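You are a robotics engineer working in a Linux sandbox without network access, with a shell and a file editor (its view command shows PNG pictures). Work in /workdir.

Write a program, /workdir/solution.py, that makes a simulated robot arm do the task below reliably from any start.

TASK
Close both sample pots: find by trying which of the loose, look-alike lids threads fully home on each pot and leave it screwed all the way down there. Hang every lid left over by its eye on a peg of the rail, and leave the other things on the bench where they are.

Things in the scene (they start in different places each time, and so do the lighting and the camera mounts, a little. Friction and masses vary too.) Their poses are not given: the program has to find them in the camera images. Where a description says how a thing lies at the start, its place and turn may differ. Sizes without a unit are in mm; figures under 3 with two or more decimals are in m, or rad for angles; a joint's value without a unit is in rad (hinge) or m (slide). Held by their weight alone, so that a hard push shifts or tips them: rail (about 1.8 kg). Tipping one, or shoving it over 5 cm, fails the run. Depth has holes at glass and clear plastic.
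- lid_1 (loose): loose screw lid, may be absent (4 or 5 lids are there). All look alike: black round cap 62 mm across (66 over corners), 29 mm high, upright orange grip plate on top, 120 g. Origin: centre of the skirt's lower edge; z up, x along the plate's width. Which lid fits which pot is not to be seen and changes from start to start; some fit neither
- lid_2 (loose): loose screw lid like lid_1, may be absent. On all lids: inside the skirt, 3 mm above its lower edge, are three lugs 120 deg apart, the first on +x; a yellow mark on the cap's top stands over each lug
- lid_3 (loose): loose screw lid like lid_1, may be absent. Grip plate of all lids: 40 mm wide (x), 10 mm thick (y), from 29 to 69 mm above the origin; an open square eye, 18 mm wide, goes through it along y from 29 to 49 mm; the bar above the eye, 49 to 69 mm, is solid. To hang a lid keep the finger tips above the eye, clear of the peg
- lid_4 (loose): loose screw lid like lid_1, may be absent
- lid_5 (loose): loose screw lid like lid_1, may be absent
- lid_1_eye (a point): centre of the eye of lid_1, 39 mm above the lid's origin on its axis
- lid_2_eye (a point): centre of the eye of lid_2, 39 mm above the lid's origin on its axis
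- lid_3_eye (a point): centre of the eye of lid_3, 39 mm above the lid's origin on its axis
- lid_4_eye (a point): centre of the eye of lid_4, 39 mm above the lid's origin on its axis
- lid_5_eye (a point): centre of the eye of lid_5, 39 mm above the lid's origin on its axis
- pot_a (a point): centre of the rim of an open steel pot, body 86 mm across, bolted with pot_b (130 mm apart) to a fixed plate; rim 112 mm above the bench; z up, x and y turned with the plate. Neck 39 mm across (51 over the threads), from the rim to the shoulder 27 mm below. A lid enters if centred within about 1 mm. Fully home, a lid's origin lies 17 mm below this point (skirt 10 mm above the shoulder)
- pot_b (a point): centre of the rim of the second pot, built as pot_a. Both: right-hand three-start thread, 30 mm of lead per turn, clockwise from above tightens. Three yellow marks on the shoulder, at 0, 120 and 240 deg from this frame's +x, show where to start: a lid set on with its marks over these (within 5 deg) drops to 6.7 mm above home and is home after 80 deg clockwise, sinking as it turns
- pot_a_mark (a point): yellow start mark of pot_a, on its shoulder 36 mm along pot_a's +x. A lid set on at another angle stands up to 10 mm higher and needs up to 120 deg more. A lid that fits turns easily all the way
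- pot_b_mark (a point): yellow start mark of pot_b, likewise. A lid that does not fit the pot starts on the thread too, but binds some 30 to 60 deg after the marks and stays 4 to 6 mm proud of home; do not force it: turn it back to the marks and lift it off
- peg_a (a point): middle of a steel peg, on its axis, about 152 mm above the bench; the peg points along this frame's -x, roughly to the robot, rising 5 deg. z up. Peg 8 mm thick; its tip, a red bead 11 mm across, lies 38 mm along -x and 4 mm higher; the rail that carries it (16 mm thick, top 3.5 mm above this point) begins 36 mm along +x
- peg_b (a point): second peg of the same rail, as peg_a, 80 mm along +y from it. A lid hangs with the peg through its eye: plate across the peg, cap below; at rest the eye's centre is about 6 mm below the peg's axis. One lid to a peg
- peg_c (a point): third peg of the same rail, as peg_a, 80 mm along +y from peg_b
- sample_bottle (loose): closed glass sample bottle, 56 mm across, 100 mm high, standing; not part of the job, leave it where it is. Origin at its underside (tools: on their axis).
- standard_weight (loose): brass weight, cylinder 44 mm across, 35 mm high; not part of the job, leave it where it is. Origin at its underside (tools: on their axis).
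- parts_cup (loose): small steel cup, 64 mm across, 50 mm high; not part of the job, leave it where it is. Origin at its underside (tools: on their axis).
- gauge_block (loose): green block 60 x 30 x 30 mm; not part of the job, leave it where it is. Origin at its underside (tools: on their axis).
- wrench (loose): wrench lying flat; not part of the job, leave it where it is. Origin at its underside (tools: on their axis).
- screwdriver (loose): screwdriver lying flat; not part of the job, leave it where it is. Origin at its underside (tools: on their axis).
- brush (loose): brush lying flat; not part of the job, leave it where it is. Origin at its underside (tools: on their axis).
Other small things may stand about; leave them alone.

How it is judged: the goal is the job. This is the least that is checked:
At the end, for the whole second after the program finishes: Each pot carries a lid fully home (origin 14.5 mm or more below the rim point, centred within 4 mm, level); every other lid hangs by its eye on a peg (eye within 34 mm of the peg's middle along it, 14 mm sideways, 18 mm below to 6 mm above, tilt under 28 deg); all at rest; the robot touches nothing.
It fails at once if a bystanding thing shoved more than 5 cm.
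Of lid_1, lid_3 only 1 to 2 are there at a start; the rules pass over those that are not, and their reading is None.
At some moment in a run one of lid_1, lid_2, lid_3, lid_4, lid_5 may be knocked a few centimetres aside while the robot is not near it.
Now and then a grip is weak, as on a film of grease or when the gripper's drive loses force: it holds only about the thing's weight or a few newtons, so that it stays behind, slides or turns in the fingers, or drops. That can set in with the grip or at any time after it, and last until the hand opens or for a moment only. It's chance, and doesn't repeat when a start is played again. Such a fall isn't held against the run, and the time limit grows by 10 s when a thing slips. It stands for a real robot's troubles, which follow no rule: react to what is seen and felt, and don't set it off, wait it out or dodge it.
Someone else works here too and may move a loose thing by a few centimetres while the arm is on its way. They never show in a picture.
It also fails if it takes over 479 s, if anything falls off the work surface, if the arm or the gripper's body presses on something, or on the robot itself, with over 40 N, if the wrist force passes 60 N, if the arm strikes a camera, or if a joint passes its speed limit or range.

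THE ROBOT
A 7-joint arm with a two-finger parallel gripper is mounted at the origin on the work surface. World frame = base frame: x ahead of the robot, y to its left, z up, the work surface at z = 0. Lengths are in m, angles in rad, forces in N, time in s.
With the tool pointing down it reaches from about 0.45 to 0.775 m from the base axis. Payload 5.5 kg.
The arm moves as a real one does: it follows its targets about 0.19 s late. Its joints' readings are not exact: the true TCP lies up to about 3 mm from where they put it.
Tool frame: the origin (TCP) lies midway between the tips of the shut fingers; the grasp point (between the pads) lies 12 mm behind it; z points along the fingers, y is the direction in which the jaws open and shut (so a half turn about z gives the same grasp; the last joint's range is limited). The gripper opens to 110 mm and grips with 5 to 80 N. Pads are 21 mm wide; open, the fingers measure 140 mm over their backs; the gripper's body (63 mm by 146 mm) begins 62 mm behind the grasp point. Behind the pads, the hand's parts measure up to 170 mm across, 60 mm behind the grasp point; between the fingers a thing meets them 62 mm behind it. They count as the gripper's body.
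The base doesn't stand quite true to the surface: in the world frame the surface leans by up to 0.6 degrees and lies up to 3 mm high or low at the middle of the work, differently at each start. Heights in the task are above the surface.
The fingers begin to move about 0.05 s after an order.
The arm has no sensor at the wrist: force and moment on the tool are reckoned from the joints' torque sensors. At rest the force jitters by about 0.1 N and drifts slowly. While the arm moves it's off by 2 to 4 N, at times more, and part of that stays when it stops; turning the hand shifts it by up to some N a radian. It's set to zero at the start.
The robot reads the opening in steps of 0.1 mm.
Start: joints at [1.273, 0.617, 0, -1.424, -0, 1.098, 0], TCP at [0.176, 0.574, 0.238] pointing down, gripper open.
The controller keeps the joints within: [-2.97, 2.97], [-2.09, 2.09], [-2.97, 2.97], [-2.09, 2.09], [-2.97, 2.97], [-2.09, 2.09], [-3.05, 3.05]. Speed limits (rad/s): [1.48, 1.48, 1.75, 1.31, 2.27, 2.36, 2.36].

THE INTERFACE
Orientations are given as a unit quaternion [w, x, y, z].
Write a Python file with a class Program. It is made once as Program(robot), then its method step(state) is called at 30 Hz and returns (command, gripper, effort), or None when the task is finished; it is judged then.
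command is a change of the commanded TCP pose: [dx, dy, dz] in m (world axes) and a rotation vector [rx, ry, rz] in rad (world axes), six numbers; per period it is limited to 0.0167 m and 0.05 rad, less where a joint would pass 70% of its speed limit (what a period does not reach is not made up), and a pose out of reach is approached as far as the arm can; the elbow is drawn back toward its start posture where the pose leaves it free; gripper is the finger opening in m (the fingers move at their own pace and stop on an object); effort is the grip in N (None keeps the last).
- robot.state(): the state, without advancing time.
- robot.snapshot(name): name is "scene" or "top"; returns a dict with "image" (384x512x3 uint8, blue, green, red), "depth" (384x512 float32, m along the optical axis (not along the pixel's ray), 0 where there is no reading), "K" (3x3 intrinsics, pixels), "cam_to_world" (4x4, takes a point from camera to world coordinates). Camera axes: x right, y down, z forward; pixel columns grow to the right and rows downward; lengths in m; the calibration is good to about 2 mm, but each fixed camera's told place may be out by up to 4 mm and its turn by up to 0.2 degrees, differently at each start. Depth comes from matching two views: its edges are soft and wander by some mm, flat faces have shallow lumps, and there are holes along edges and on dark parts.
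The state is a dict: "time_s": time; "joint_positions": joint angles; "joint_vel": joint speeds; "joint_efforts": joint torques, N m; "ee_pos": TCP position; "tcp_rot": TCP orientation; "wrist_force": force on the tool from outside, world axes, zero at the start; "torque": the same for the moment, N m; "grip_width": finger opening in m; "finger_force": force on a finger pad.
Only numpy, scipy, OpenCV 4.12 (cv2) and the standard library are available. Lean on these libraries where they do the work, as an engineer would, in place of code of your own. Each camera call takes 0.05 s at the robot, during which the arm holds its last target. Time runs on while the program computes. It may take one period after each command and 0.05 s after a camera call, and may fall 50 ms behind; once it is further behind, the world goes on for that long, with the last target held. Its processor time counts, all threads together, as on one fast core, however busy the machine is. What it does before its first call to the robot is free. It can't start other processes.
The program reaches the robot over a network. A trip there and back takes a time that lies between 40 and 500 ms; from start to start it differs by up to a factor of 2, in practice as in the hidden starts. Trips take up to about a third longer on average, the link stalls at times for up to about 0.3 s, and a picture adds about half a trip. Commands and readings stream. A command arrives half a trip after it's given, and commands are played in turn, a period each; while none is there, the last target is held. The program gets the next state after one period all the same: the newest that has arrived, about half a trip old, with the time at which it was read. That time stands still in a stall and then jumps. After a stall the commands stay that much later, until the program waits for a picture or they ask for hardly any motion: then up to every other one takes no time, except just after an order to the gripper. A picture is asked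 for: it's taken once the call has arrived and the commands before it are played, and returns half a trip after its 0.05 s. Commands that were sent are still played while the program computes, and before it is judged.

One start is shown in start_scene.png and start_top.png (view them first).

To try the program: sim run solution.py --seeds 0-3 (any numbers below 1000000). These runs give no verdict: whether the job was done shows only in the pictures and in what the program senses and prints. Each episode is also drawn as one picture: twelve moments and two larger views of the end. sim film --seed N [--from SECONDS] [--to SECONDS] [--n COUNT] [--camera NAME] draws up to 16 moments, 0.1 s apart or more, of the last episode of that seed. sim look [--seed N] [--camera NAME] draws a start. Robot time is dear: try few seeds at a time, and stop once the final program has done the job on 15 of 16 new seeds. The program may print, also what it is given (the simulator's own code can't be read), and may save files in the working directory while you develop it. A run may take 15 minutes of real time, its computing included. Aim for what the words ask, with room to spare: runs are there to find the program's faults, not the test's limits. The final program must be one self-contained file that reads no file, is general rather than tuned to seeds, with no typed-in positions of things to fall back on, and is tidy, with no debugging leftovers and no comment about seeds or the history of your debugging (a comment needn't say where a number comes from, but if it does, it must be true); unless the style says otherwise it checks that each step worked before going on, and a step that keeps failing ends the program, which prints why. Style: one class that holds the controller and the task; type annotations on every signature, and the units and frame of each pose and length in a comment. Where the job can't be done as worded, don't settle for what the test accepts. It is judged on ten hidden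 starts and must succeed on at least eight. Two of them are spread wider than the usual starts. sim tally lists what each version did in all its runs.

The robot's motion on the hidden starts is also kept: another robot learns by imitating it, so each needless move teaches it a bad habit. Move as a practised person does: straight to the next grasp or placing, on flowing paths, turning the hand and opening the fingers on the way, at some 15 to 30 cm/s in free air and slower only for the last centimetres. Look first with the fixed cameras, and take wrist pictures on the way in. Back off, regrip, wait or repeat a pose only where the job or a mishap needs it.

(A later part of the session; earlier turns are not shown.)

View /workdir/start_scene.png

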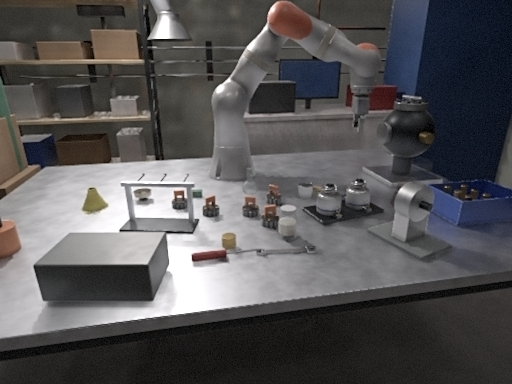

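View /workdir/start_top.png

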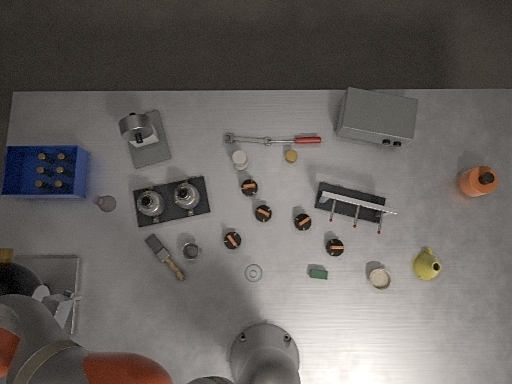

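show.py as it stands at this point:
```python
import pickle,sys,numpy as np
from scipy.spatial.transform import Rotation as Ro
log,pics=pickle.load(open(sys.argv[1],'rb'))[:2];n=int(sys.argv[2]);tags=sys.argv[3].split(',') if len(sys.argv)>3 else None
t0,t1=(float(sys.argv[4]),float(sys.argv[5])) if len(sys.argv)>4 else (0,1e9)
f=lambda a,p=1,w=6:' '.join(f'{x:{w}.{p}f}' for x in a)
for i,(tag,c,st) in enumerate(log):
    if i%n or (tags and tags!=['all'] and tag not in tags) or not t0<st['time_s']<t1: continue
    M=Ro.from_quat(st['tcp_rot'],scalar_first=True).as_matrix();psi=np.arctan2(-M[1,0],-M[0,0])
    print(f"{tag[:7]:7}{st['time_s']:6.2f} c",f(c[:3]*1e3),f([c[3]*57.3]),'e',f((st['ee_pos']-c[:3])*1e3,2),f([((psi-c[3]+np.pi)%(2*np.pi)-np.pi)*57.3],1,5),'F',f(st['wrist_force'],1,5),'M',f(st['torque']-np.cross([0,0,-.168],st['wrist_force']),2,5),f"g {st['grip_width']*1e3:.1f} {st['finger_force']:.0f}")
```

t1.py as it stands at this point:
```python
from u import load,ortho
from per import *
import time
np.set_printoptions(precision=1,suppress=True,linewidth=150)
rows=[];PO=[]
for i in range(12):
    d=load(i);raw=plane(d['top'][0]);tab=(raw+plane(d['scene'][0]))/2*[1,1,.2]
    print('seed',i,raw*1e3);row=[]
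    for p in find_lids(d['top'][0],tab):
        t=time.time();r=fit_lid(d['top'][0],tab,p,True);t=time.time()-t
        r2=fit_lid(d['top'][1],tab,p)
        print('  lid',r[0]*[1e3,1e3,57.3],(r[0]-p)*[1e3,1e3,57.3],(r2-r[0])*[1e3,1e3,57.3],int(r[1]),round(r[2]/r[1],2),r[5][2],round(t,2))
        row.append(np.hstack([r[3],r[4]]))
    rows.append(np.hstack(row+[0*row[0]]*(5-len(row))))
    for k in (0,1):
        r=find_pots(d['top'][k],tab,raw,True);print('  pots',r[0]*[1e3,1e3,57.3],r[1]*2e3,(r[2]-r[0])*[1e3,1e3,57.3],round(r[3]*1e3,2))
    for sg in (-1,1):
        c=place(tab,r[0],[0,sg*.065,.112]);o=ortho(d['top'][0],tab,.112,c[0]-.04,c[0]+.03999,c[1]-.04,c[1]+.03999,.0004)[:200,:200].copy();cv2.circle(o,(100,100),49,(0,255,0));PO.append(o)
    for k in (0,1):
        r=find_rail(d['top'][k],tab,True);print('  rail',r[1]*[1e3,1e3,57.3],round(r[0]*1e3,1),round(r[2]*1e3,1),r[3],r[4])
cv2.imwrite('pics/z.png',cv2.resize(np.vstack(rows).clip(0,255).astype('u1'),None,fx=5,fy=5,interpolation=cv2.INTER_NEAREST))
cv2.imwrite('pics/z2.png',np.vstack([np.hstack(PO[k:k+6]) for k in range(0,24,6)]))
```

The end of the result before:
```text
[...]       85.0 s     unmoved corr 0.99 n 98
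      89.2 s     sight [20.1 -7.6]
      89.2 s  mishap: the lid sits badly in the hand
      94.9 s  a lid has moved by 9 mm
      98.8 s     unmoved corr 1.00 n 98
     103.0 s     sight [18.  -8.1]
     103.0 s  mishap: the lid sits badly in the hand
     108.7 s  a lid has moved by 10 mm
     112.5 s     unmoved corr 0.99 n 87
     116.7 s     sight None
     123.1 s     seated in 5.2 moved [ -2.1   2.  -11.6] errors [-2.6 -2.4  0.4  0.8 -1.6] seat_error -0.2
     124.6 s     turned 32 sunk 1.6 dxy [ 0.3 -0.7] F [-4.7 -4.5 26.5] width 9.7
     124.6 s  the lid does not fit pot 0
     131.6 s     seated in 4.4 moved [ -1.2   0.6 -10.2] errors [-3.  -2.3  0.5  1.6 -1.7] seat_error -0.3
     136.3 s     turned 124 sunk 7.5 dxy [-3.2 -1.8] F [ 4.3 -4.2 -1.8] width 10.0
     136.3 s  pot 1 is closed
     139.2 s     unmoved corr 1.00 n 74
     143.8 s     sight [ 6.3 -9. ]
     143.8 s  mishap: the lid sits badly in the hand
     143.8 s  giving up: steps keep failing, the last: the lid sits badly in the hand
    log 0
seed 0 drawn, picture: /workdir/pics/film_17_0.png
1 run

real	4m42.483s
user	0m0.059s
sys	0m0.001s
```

```bash
cd /workdir; cat > v1.py <<'E'
import pickle,cv2,sys,numpy as np,solution as S
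log,pics=pickle.load(open(f'runs/{sys.argv[1]}.pkl','rb'));T=[]
for n,t,c,x in pics:
    if n=='scene' and c[2]>.15 and t>1:
        uv=S.project(x,c[:3]-[0,0,.014]);k=np.round(uv).astype(int)-20
        im=S.cut(x['image'],k,np.array([40,40]));ti=cv2.cvtColor(np.clip(S.cut(S.tint(x),k,np.array([40,40]))*700,0,255).astype('u1'),cv2.COLOR_GRAY2BGR)
        im=cv2.resize(np.vstack([im,ti]),None,fx=6,fy=6,interpolation=cv2.INTER_NEAREST);cv2.drawMarker(im,tuple(((uv-k+.5)*6).astype(int)),(0,255,0));cv2.putText(im,f'{t:.0f}',(2,14),0,.5,(0,255,0));T.append(im)
T+=[0*T[0]]*(-len(T)%6);cv2.imwrite('pics/z.png',np.vstack([np.hstack(T[k:k+6]) for k in range(0,len(T),6)]))
E
python3 v1.py 0; python3 show.py runs/0.pkl 3 all 6.5 8.6; python3 show.py runs/0.pkl 5 all 117.5 137
```

View /workdir/pics/z.png

```text
bring_t  6.51 c  431.0  168.1   70.5   49.0 e   0.00  -0.01 -13.35   0.0 F   2.1  -0.2  -0.4 M  0.03  0.01  0.08 g 17.7 0
bring_t  6.61 c  431.1  168.1   80.7   49.1 e  -0.08  -0.07 -23.58  -0.1 F   2.1  -0.2  -1.4 M  0.01  0.02  0.07 g 9.9 20
bring_t  6.71 c  431.5  168.6   97.9   49.4 e  -0.58  -0.52 -40.50  -0.4 F   2.2  -0.0  -2.0 M  0.03  0.00  0.08 g 9.9 20
bring_t  6.80 c  433.2  170.2  121.9   49.9 e  -2.27  -2.09 -62.87  -0.9 F   1.6  -0.0  -2.8 M  0.06  0.02  0.06 g 9.9 20
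bring_t  6.89 c  437.2  173.9  149.2   50.4 e  -6.27  -5.92 -87.01  -1.4 F   1.6   0.3  -3.0 M  0.08  0.04  0.08 g 9.9 20
bring_t  7.01 c  444.9  181.1  175.0   51.1 e -13.91 -13.05 -107.15  -2.0 F   1.3  -0.1  -4.1 M  0.11  0.05  0.05 g 9.9 20
bring_t  7.11 c  457.0  192.6  194.5   51.7 e -26.02 -24.43 -118.29  -2.6 F   0.9   0.2  -4.3 M  0.07  0.04  0.05 g 9.9 20
bring_t  7.21 c  472.4  207.1  203.6   52.2 e -40.97 -38.51 -113.80  -2.8 F   1.4   0.4  -4.5 M  0.10  0.02  0.09 g 9.9 20
bring_t  7.30 c  489.8  223.4  204.5   52.6 e -57.10 -53.70 -96.86  -2.9 F   1.7  -1.5  -4.4 M  0.13  0.00  0.06 g 9.9 20
bring_t  7.40 c  506.9  239.5  203.2   53.0 e -71.08 -66.95 -71.89  -2.9 F   1.2  -1.8  -2.8 M  0.12 -0.04  0.05 g 9.9 20
bring_t  7.50 c  520.8  252.6  200.0   53.4 e -79.15 -74.58 -43.95  -2.7 F   1.5  -1.3  -1.5 M  0.14 -0.08  0.09 g 9.9 20
bring_t  7.60 c  528.9  260.2  194.7   53.7 e -77.78 -73.55 -16.99  -2.4 F   1.7  -1.0  -1.0 M  0.14 -0.05  0.10 g 9.9 20
bring_t  7.69 c  530.6  261.8  190.2   53.8 e -67.83 -64.37   1.42  -2.0 F   1.2  -0.7  -0.2 M  0.10 -0.04  0.08 g 9.9 20
bring_t  7.80 c  530.6  261.8  189.7   53.8 e -51.39 -49.04  10.19  -1.5 F   1.3  -0.3  -0.9 M  0.05  0.01  0.06 g 9.9 20
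bring_t  7.91 c  530.6  261.8  189.7   53.8 e -33.83 -32.50  12.48  -1.0 F   2.4  -0.1  -0.6 M -0.02  0.04  0.06 g 9.9 20
bring_t  8.01 c  530.6  261.8  189.7   53.8 e -19.28 -18.67  11.22  -0.6 F   1.9   0.1  -0.4 M -0.08  0.11  0.01 g 9.9 20
bring_t117.59 c  530.6  259.2  180.9   53.8 e  -0.03  -0.11   8.70   0.0 F   0.9  -0.7  -1.3 M -0.02 -0.01  0.01 g 9.9 20
bring_t117.76 c  530.6  259.2  172.0   53.8 e  -0.01  -0.16  17.64   0.0 F   1.0  -0.7  -1.2 M -0.02 -0.00  0.02 g 9.9 20
seat   117.92 c  530.6  259.2  171.2   53.8 e   0.02  -0.20  18.17  -0.0 F   1.0  -0.6  -0.8 M -0.01 -0.01  0.01 g 9.9 20
seat   118.10 c  530.6  259.2  171.2   53.8 e   0.06  -0.08  12.62   0.0 F   1.2   0.7  -0.4 M -0.03 -0.02  0.07 g 9.9 20
seat   118.26 c  530.6  259.2  171.2   53.8 e  -0.04  -0.07   4.57   0.0 F   1.1   1.2  -1.8 M -0.01 -0.00  0.09 g 9.7 40
seat   118.42 c  530.6  259.2  171.2   53.8 e  -0.08  -0.05   0.96   0.0 F   1.1   1.2  -2.1 M  0.02  0.00  0.08 g 9.7 40
seat   118.60 c  530.6  259.2  170.8   53.8 e  -0.05  -0.03   0.43   0.0 F   1.4   0.9  -1.6 M  0.00 -0.01  0.07 g 9.7 40
seat   118.76 c  530.6  259.2  170.0   53.8 e  -0.05  -0.03   1.13   0.0 F   1.3   0.9  -1.6 M  0.01 -0.01  0.08 g 9.7 40
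seat   118.91 c  530.6  259.2  169.3   53.8 e  -0.04  -0.03   1.80  -0.0 F   1.4   1.0  -1.5 M -0.01  0.00  0.09 g 9.7 40
seat   119.10 c  530.6  259.2  169.1   53.8 e  -0.04  -0.02   1.80   0.0 F   1.3   1.0  -1.4 M  0.00 -0.00  0.07 g 9.7 40
seat   119.26 c  530.6  259.2  168.5   53.8 e  -0.04  -0.02   1.80   0.0 F   1.1   0.8  -1.4 M -0.00 -0.01  0.07 g 9.7 40
seat   119.43 c  530.6  259.2  167.7   53.8 e  -0.05  -0.02   1.80   0.0 F   1.2   0.8  -1.6 M -0.00  0.01  0.06 g 9.7 40
seat   119.59 c  530.6  259.2  167.4   53.8 e  -0.04  -0.03   1.80   0.0 F   1.2   0.7  -1.6 M  0.01  0.01  0.06 g 9.7 40
seat   119.77 c  530.6  259.2  166.8   53.8 e  -0.04  -0.03   1.80   0.0 F   1.1   0.3  -1.6 M -0.00  0.01  0.04 g 9.7 40
seat   119.92 c  530.6  259.2  166.2   53.8 e  -0.04  -0.03   1.80   0.0 F   1.0   0.3  -1.6 M -0.01  0.00  0.05 g 9.7 40
seat   120.09 c  530.6  259.2  165.7   53.8 e  -0.04  -0.03   1.80   0.0 F   1.0   0.3  -1.7 M  0.00  0.00  0.04 g 9.7 40
seat   120.27 c  530.6  259.2  165.2   53.8 e  -0.05  -0.00   1.80   0.0 F   1.0   0.4  -1.0 M  0.03  0.00  0.05 g 9.7 40
seat   120.42 c  530.5  259.3  164.6   53.8 e   0.01  -0.01   1.80   0.0 F   0.8   1.2  -0.2 M  0.12  0.07  0.06 g 9.7 40
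seat   120.60 c  530.3  259.7  164.1   53.8 e   0.16  -0.28   1.80   0.0 F   0.3   1.9   0.8 M  0.22  0.12  0.06 g 9.7 40
seat   120.77 c  530.2  259.9  163.6   53.8 e   0.26  -0.44   1.79   0.0 F  -0.1   2.6   2.2 M  0.29  0.17  0.04 g 9.7 40
seat   120.92 c  530.0  260.2  164.4   53.8 e   0.42  -0.61   0.55   0.0 F  -0.7   3.1   3.5 M  0.35  0.25  0.05 g 9.7 40
seat   121.09 c  529.6  260.9  163.9   53.8 e   0.69  -1.07   0.52   0.0 F  -1.1   2.8   4.5 M  0.34  0.29  0.04 g 9.7 40
seat   121.26 c  529.1  261.3  163.5   53.8 e   1.02  -1.23   0.54   0.0 F  -1.7   2.9   2.7 M  0.35  0.34  0.03 g 9.7 40
seat   121.42 c  529.3  260.8  162.9   53.8 e   0.54  -0.46   1.44   0.0 F  -1.0   1.4   1.9 M  0.22  0.25  0.05 g 9.7 40
seat   121.59 c  529.4  260.9  162.3   53.8 e   0.28  -0.17   1.80   0.0 F   0.2   0.6   0.7 M  0.11  0.18  0.06 g 9.7 40
seat   121.76 c  528.9  261.2  161.9   53.8 e   0.26  -0.07   1.80   0.0 F  -0.0   0.2  -0.4 M  0.05  0.18  0.05 g 9.7 40
seat   121.92 c  528.6  261.2  161.3   53.8 e   0.44  -0.17   1.80   0.0 F  -1.0   1.1  -0.5 M  0.12  0.26  0.06 g 9.7 40
seat   122.09 c  528.3  261.2  160.6   53.8 e   0.69  -0.22   1.80   0.0 F  -1.7   1.0  -0.9 M  0.11  0.32  0.06 g 9.7 40
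seat   122.26 c  528.3  261.2  160.1   53.8 e   0.46  -0.12   1.80   0.0 F  -0.4   0.3  -1.5 M  0.07  0.21  0.06 g 9.7 40
seat   122.42 c  528.4  261.2  159.6   53.8 e   0.18  -0.06   1.80   0.0 F   0.7  -0.0  -1.8 M  0.06  0.11  0.05 g 9.7 40
seat   122.58 c  528.4  261.2  159.0   53.8 e  -0.05  -0.01   1.80   0.0 F   1.3  -0.3  -2.0 M  0.02  0.04  0.05 g 9.7 40
seat   122.77 c  528.4  261.2  158.4   53.8 e  -0.13   0.04   1.80   0.0 F   1.5  -0.4  -2.0 M  0.02  0.02  0.05 g 9.7 40
seat   122.93 c  528.4  261.2  157.9   53.8 e  -0.06   0.07   1.80   0.0 F   1.3   0.2   0.3 M -0.00  0.06  0.04 g 9.7 40
screw  123.09 c  528.4  261.1  159.0   52.7 e   0.05   0.14   0.35   1.1 F   0.8   0.7   6.7 M -0.07  0.19  0.03 g 9.7 40
screw  123.26 c  528.5  261.0  158.6   47.5 e   0.09   0.33   0.44   6.3 F   0.6   1.3  13.4 M -0.17  0.32  0.03 g 9.7 40
screw  123.43 c  528.6  260.9  158.8   42.2 e   0.16   0.54  -0.00  11.6 F  -0.0   1.3  19.5 M -0.26  0.43  0.02 g 9.7 40
screw  123.59 c  528.6  260.8  158.1   37.0 e  -0.02   0.54   0.97  16.0 F   0.2   0.4   9.9 M -0.16  0.28  0.05 g 9.7 40
screw  123.75 c  528.7  260.6  157.3   31.7 e  -0.12   0.54   1.63  17.6 F   1.2   0.6   5.6 M -0.10  0.20  0.09 g 9.7 40
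screw  123.93 c  528.7  260.5  157.0   26.5 e  -0.14   0.48   1.74  17.4 F   2.8  -0.3   1.1 M -0.01  0.08  0.12 g 9.7 40
screw  124.10 c  528.8  260.4  156.5   21.2 e  -0.24   0.50   1.75  17.5 F   1.2   0.6   1.9 M  0.02  0.19  0.11 g 9.7 40
screw  124.26 c  528.8  260.2  156.3   16.0 e  -0.19   0.55   1.55  17.8 F  -1.1  -1.3  11.4 M -0.01  0.35  0.15 g 9.7 40
screw  124.42 c  528.7  260.1  157.0   10.7 e  -0.09   0.59   0.58  17.8 F  -2.4  -1.9  16.8 M -0.03  0.45  0.18 g 9.7 40
screw  124.59 c  528.7  259.9  157.6    5.5 e   0.02   0.66  -0.28  17.8 F  -3.6  -3.5  23.6 M -0.07  0.51  0.16 g 9.7 40
unscrew124.77 c  528.7  260.0  158.1    8.3 e   0.09   0.43  -0.92   9.5 F  -3.3  -3.6  24.9 M -0.04  0.56  0.23 g 9.7 40
unscrew124.92 c  528.7  260.2  159.0   16.4 e   0.01   0.10  -1.64  -3.6 F  -2.2  -3.2  17.2 M  0.08  0.57  0.29 g 9.7 40
unscrew125.08 c  528.6  260.5  159.4   25.9 e  -0.12  -0.23  -1.73 -17.6 F  -0.0  -1.5   8.8 M  0.12  0.50  0.37 g 9.7 40
unscrew125.26 c  528.6  260.8  159.7   35.5 e  -0.21  -0.51  -1.83 -27.4 F   1.9   0.3  -1.7 M  0.15  0.35  0.23 g 9.7 40
unscrew125.43 c  528.5  261.0  160.1   45.0 e  -0.30  -0.69  -1.72 -30.8 F   3.7   0.6 -10.4 M  0.16  0.09  0.20 g 9.7 40
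unscrew125.59 c  528.5  261.2  160.3   52.1 e  -0.23  -0.85  -1.51 -29.6 F   4.6  -0.2  -5.4 M  0.03  0.07  0.25 g 9.7 40
unscrew125.76 c  528.5  261.3  160.4   53.8 e  -0.18  -0.56  -1.05 -21.9 F   2.9  -0.1  -2.2 M  0.08  0.08  0.16 g 9.7 40
bring_t125.92 c  528.5  261.3  162.0   53.8 e  -0.11  -0.37  -2.22 -12.9 F   2.0  -1.5  -2.9 M  0.05  0.04  0.06 g 9.7 40
bring_t126.08 c  528.5  261.3  170.2   53.8 e  -0.07  -0.18 -10.16  -5.0 F   1.1  -1.4  -1.7 M  0.03  0.02  0.00 g 9.7 40
bring_t126.27 c  528.5  261.5  183.7   53.8 e  -0.13  -0.29 -23.44  -1.0 F   0.7  -1.3  -1.9 M  0.02  0.05  0.00 g 9.9 20
bring_t126.43 c  532.3  280.4  194.3   53.8 e  -3.93 -19.13 -32.73  -0.2 F   0.9  -0.9  -2.8 M  0.03  0.04  0.02 g 9.9 20
bring_t126.59 c  540.3  320.6  197.4   53.8 e -11.89 -59.39 -30.16  -0.0 F   1.4  -1.3  -2.7 M  0.03  0.02  0.02 g 9.9 20
bring_t126.76 c  548.8  363.0  195.4   53.8 e -20.20 -101.26 -17.57  -0.0 F   1.3  -2.0  -2.4 M  0.13 -0.01  0.03 g 9.9 20
bring_t126.93 c  553.6  387.1  186.4   53.8 e -22.11 -112.50   3.51  -0.0 F   0.0  -2.7  -1.5 M  0.22 -0.02 -0.00 g 9.9 20
bring_t127.10 c  553.9  388.5  175.1   53.8 e -15.52 -81.85  20.52  -0.0 F   0.4  -1.1  -0.4 M  0.06 -0.03  0.01 g 9.9 20
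seat   127.26 c  553.9  388.5  170.4   53.8 e  -7.78 -43.53  25.42   0.0 F   1.4  -1.1  -1.2 M -0.07  0.04 -0.01 g 9.9 20
seat   127.42 c  553.9  388.5  170.4   53.8 e  -2.23 -13.22  19.31   0.0 F   2.4   0.1  -1.4 M -0.18  0.04  0.02 g 9.9 20
seat   127.60 c  553.9  388.5  170.4   53.8 e  -0.49  -2.46   8.47   0.0 F   1.8  -0.7  -1.7 M -0.07  0.00  0.02 g 9.9 20
seat   127.74 c  553.9  388.5  170.4   53.8 e  -0.20  -0.64   2.55   0.0 F   1.6  -0.5  -1.3 M -0.04 -0.03  0.04 g 9.7 40
seat   127.93 c  553.9  388.5  170.4   53.8 e  -0.06  -0.14   0.32   0.0 F   2.0  -0.7  -0.9 M -0.04 -0.02  0.06 g 9.7 40
seat   128.10 c  553.9  388.5  169.7   53.8 e  -0.05  -0.06   0.65   0.0 F   1.9  -0.6  -0.8 M -0.03 -0.03  0.06 g 9.7 40
seat   128.26 c  553.9  388.5  168.9   53.8 e  -0.04  -0.04   1.44   0.0 F   2.0  -0.6  -0.7 M -0.03 -0.02  0.06 g 9.7 40
seat   128.43 c  553.9  388.5  168.5   53.8 e  -0.05  -0.03   1.80   0.0 F   2.0  -0.5  -0.7 M -0.03 -0.03  0.05 g 9.7 40
seat   128.59 c  553.9  388.5  168.1   53.8 e  -0.04  -0.04   1.80   0.0 F   1.9  -0.5  -0.7 M -0.04 -0.03  0.06 g 9.7 40
seat   128.77 c  553.9  388.5  167.4   53.8 e  -0.05  -0.04   1.72   0.0 F   2.1  -0.3  -0.9 M -0.02 -0.02  0.07 g 9.7 40
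seat   128.93 c  553.9  388.5  166.7   53.8 e  -0.05  -0.03   1.80   0.0 F   2.2  -0.1  -1.1 M -0.02 -0.01  0.08 g 9.7 40
seat   129.10 c  553.9  388.5  166.4   53.8 e  -0.04  -0.03   1.80   0.0 F   2.3  -0.0  -1.0 M -0.01 -0.01  0.09 g 9.7 40
seat   129.27 c  553.9  388.5  165.8   53.8 e  -0.04  -0.04   1.79   0.0 F   2.4  -0.2  -1.0 M -0.01 -0.01  0.09 g 9.7 40
seat   129.43 c  553.9  388.5  165.1   53.8 e  -0.05  -0.04   1.80   0.0 F   2.5   0.1  -1.2 M -0.02 -0.02  0.09 g 9.7 40
seat   129.59 c  553.9  388.5  164.7   53.8 e  -0.04  -0.03   1.80   0.0 F   2.5   0.2  -1.1 M -0.02 -0.01  0.09 g 9.7 40
seat   129.77 c  553.9  388.5  164.1   53.8 e  -0.04  -0.04   1.80   0.0 F   2.5   0.1  -1.3 M -0.01 -0.02  0.10 g 9.7 40
seat   129.93 c  553.8  388.6  163.5   53.8 e   0.02  -0.02   1.80   0.0 F   2.2   0.6  -0.5 M  0.05  0.05  0.12 g 9.7 40
seat   130.09 c  553.6  388.7  163.1   53.8 e   0.19  -0.14   1.80   0.0 F   1.5   0.8   0.4 M  0.07  0.13  0.11 g 9.7 40
seat   130.27 c  553.1  388.9  162.5   53.8 e   0.53  -0.27   1.80   0.0 F   0.3   1.0   1.3 M  0.12  0.29  0.10 g 9.7 40
seat   130.43 c  552.7  389.0  161.9   53.8 e   0.82  -0.36   1.80   0.0 F  -0.6   1.4   0.6 M  0.13  0.34  0.11 g 9.7 40
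seat   130.60 c  552.5  389.1  161.4   53.8 e   0.82  -0.33   1.80   0.0 F  -0.7   1.0  -0.5 M  0.10  0.31  0.09 g 9.7 40
seat   130.77 c  552.5  389.1  160.8   53.8 e   0.55  -0.21   1.80   0.0 F   0.8   0.5  -1.1 M  0.05  0.20  0.12 g 9.7 40
seat   130.93 c  552.6  389.1  160.3   53.8 e   0.15  -0.07   1.80   0.0 F   2.2   0.3  -1.3 M  0.02  0.07  0.13 g 9.7 40
seat   131.10 c  552.6  389.0  159.7   53.8 e  -0.11   0.01   1.80   0.0 F   2.9   0.4  -1.5 M  0.00 -0.01  0.13 g 9.7 40
seat   131.27 c  552.6  389.0  159.1   53.8 e  -0.16   0.03   1.80   0.0 F   3.0   0.3  -1.3 M -0.00  0.00  0.13 g 9.7 40
seat   131.43 c  552.6  389.0  158.7   53.8 e  -0.09   0.03   1.80   0.0 F   2.7   0.7   0.6 M -0.03  0.03  0.12 g 9.7 40
seat   131.57 c  552.6  389.0  159.6   53.8 e   0.03   0.09   0.55   0.0 F   2.5   0.9   5.2 M -0.08  0.12  0.13 g 9.7 40
screw  131.76 c  552.7  388.9  159.3   48.5 e   0.04   0.30   0.52   5.3 F   2.3   1.2  11.6 M -0.20  0.24  0.10 g 9.7 40
screw  131.93 c  552.8  388.8  159.2   43.3 e   0.08   0.53   0.34  10.5 F   1.8   1.1  17.7 M -0.29  0.33  0.08 g 9.7 40
screw  132.09 c  552.9  388.6  158.7   38.0 e  -0.04   0.58   1.11  15.4 F   1.6   0.8  10.3 M -0.19  0.25  0.12 g 9.7 40
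screw  132.26 c  552.9  388.5  158.0   32.8 e  -0.13   0.60   1.61  17.3 F   2.7   0.3   6.3 M -0.12  0.16  0.13 g 9.7 40
screw  132.42 c  553.0  388.3  157.7   27.5 e  -0.15   0.57   1.74  17.9 F   3.1   0.2   3.5 M -0.05  0.10  0.14 g 9.7 40
screw  132.59 c  553.0  388.2  157.2   22.3 e  -0.21   0.55   1.74  17.7 F   2.9  -0.4   3.6 M -0.04  0.19  0.17 g 9.7 40
screw  132.75 c  553.0  388.0  156.7   17.0 e  -0.22   0.62   1.73  18.0 F   1.1  -0.6   4.7 M  0.01  0.30  0.15 g 9.7 40
screw  132.93 c  552.9  387.9  156.4   11.8 e  -0.06   0.66   1.69  17.8 F   0.3  -0.1   5.1 M  0.04  0.33  0.11 g 9.7 40
screw  133.10 c  552.8  387.8  155.9    6.5 e   0.09   0.63   1.68  17.5 F   0.8  -0.7   4.8 M  0.00  0.30  0.13 g 9.7 40
screw  133.27 c  552.7  387.6  155.4    1.3 e   0.23   0.64   1.65  17.5 F   1.7  -1.0   5.9 M  0.01  0.32  0.20 g 9.7 40
screw  133.43 c  552.5  387.5  155.0   -4.0 e   0.22   0.67   1.65  17.5 F   2.0  -0.9   6.0 M  0.03  0.40  0.27 g 9.7 40
screw  133.59 c  552.3  387.4  154.6   -9.2 e   0.31   0.69   1.65  17.8 F   1.4  -2.1   7.0 M  0.05  0.49  0.29 g 9.7 40
screw  133.76 c  552.0  387.3  154.1  -14.5 e   0.44   0.62   1.68  17.8 F   0.6  -2.8   5.7 M  0.05  0.45  0.26 g 9.7 40
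screw  133.93 c  551.8  387.1  153.6  -19.7 e   0.62   0.54   1.67  17.8 F   1.7  -4.0   6.1 M  0.02  0.42  0.30 g 9.7 40
screw  134.09 c  551.5  387.0  153.2  -25.0 e   0.67   0.56   1.71  17.8 F   1.7  -2.6   4.4 M  0.15  0.42  0.34 g 9.7 40
screw  134.27 c  551.2  387.0  152.8  -30.2 e   0.70   0.54   1.65  17.5 F   1.6  -3.4   6.7 M  0.17  0.50  0.41 g 9.7 40
screw  134.43 c  550.8  387.0  152.7  -35.5 e   0.80   0.48   1.26  17.5 F   0.9  -3.6   5.2 M  0.22  0.46  0.35 g 9.7 40
screw  134.60 c  550.5  387.0  152.7  -40.8 e   0.88   0.36   0.80  17.5 F   2.2  -4.4   5.9 M  0.17  0.40  0.39 g 9.7 40
screw  134.76 c  550.2  387.0  152.7  -46.0 e   0.94   0.28   0.43  17.8 F   1.8  -5.8   5.4 M  0.20  0.36  0.44 g 9.7 40
screw  134.93 c  549.9  387.0  152.7  -50.4 e   0.92   0.29   0.26  16.9 F   2.1  -5.3   5.0 M  0.21  0.22  0.46 g 9.9 20
screw  135.09 c  549.7  387.0  152.7  -55.6 e   0.86   0.34   0.25  17.3 F   2.5  -5.4   4.5 M  0.22  0.12  0.46 g 9.9 20
screw  135.26 c  549.6  387.0  152.7  -60.9 e   0.82   0.34   0.24  18.7 F   2.5  -5.4   4.7 M  0.21  0.12  0.47 g 9.9 20
screw  135.43 c  549.4  387.0  152.7  -66.1 e   0.80   0.32   0.25  19.5 F   2.6  -5.9   4.6 M  0.17  0.07  0.46 g 9.9 20
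screw  135.59 c  549.2  387.0  152.7  -71.2 e   0.75   0.29   0.25  19.8 F   2.2  -6.0   4.0 M  0.19  0.08  0.47 g 9.9 20
screw  135.77 c  549.2  387.0  152.7  -71.2 e   0.58   0.26   0.26  14.4 F   3.2  -4.8   3.2 M  0.28  0.15  0.53 g 9.9 20
screw  135.93 c  549.1  387.2  152.6  -71.2 e   0.56   0.11   0.32   9.5 F   4.4  -4.6   0.8 M  0.29  0.08  0.58 g 9.9 20
screw  136.07 c  549.0  387.4  152.5  -71.2 e   0.49  -0.04   0.37   4.7 F   4.6  -4.7  -1.2 M  0.27  0.04  0.77 g 9.9 20
leave  136.27 c  549.0  387.5  152.4  -71.2 e   0.47  -0.10   0.41   0.9 F   6.2  -4.8  -2.6 M  0.23 -0.01  0.94 g 10.0 20
leave  136.43 c  549.0  387.5  152.4  -71.2 e   0.47  -0.04   0.39   0.2 F   6.2  -5.8  -1.8 M  0.22 -0.02  0.98 g 10.2 20
```

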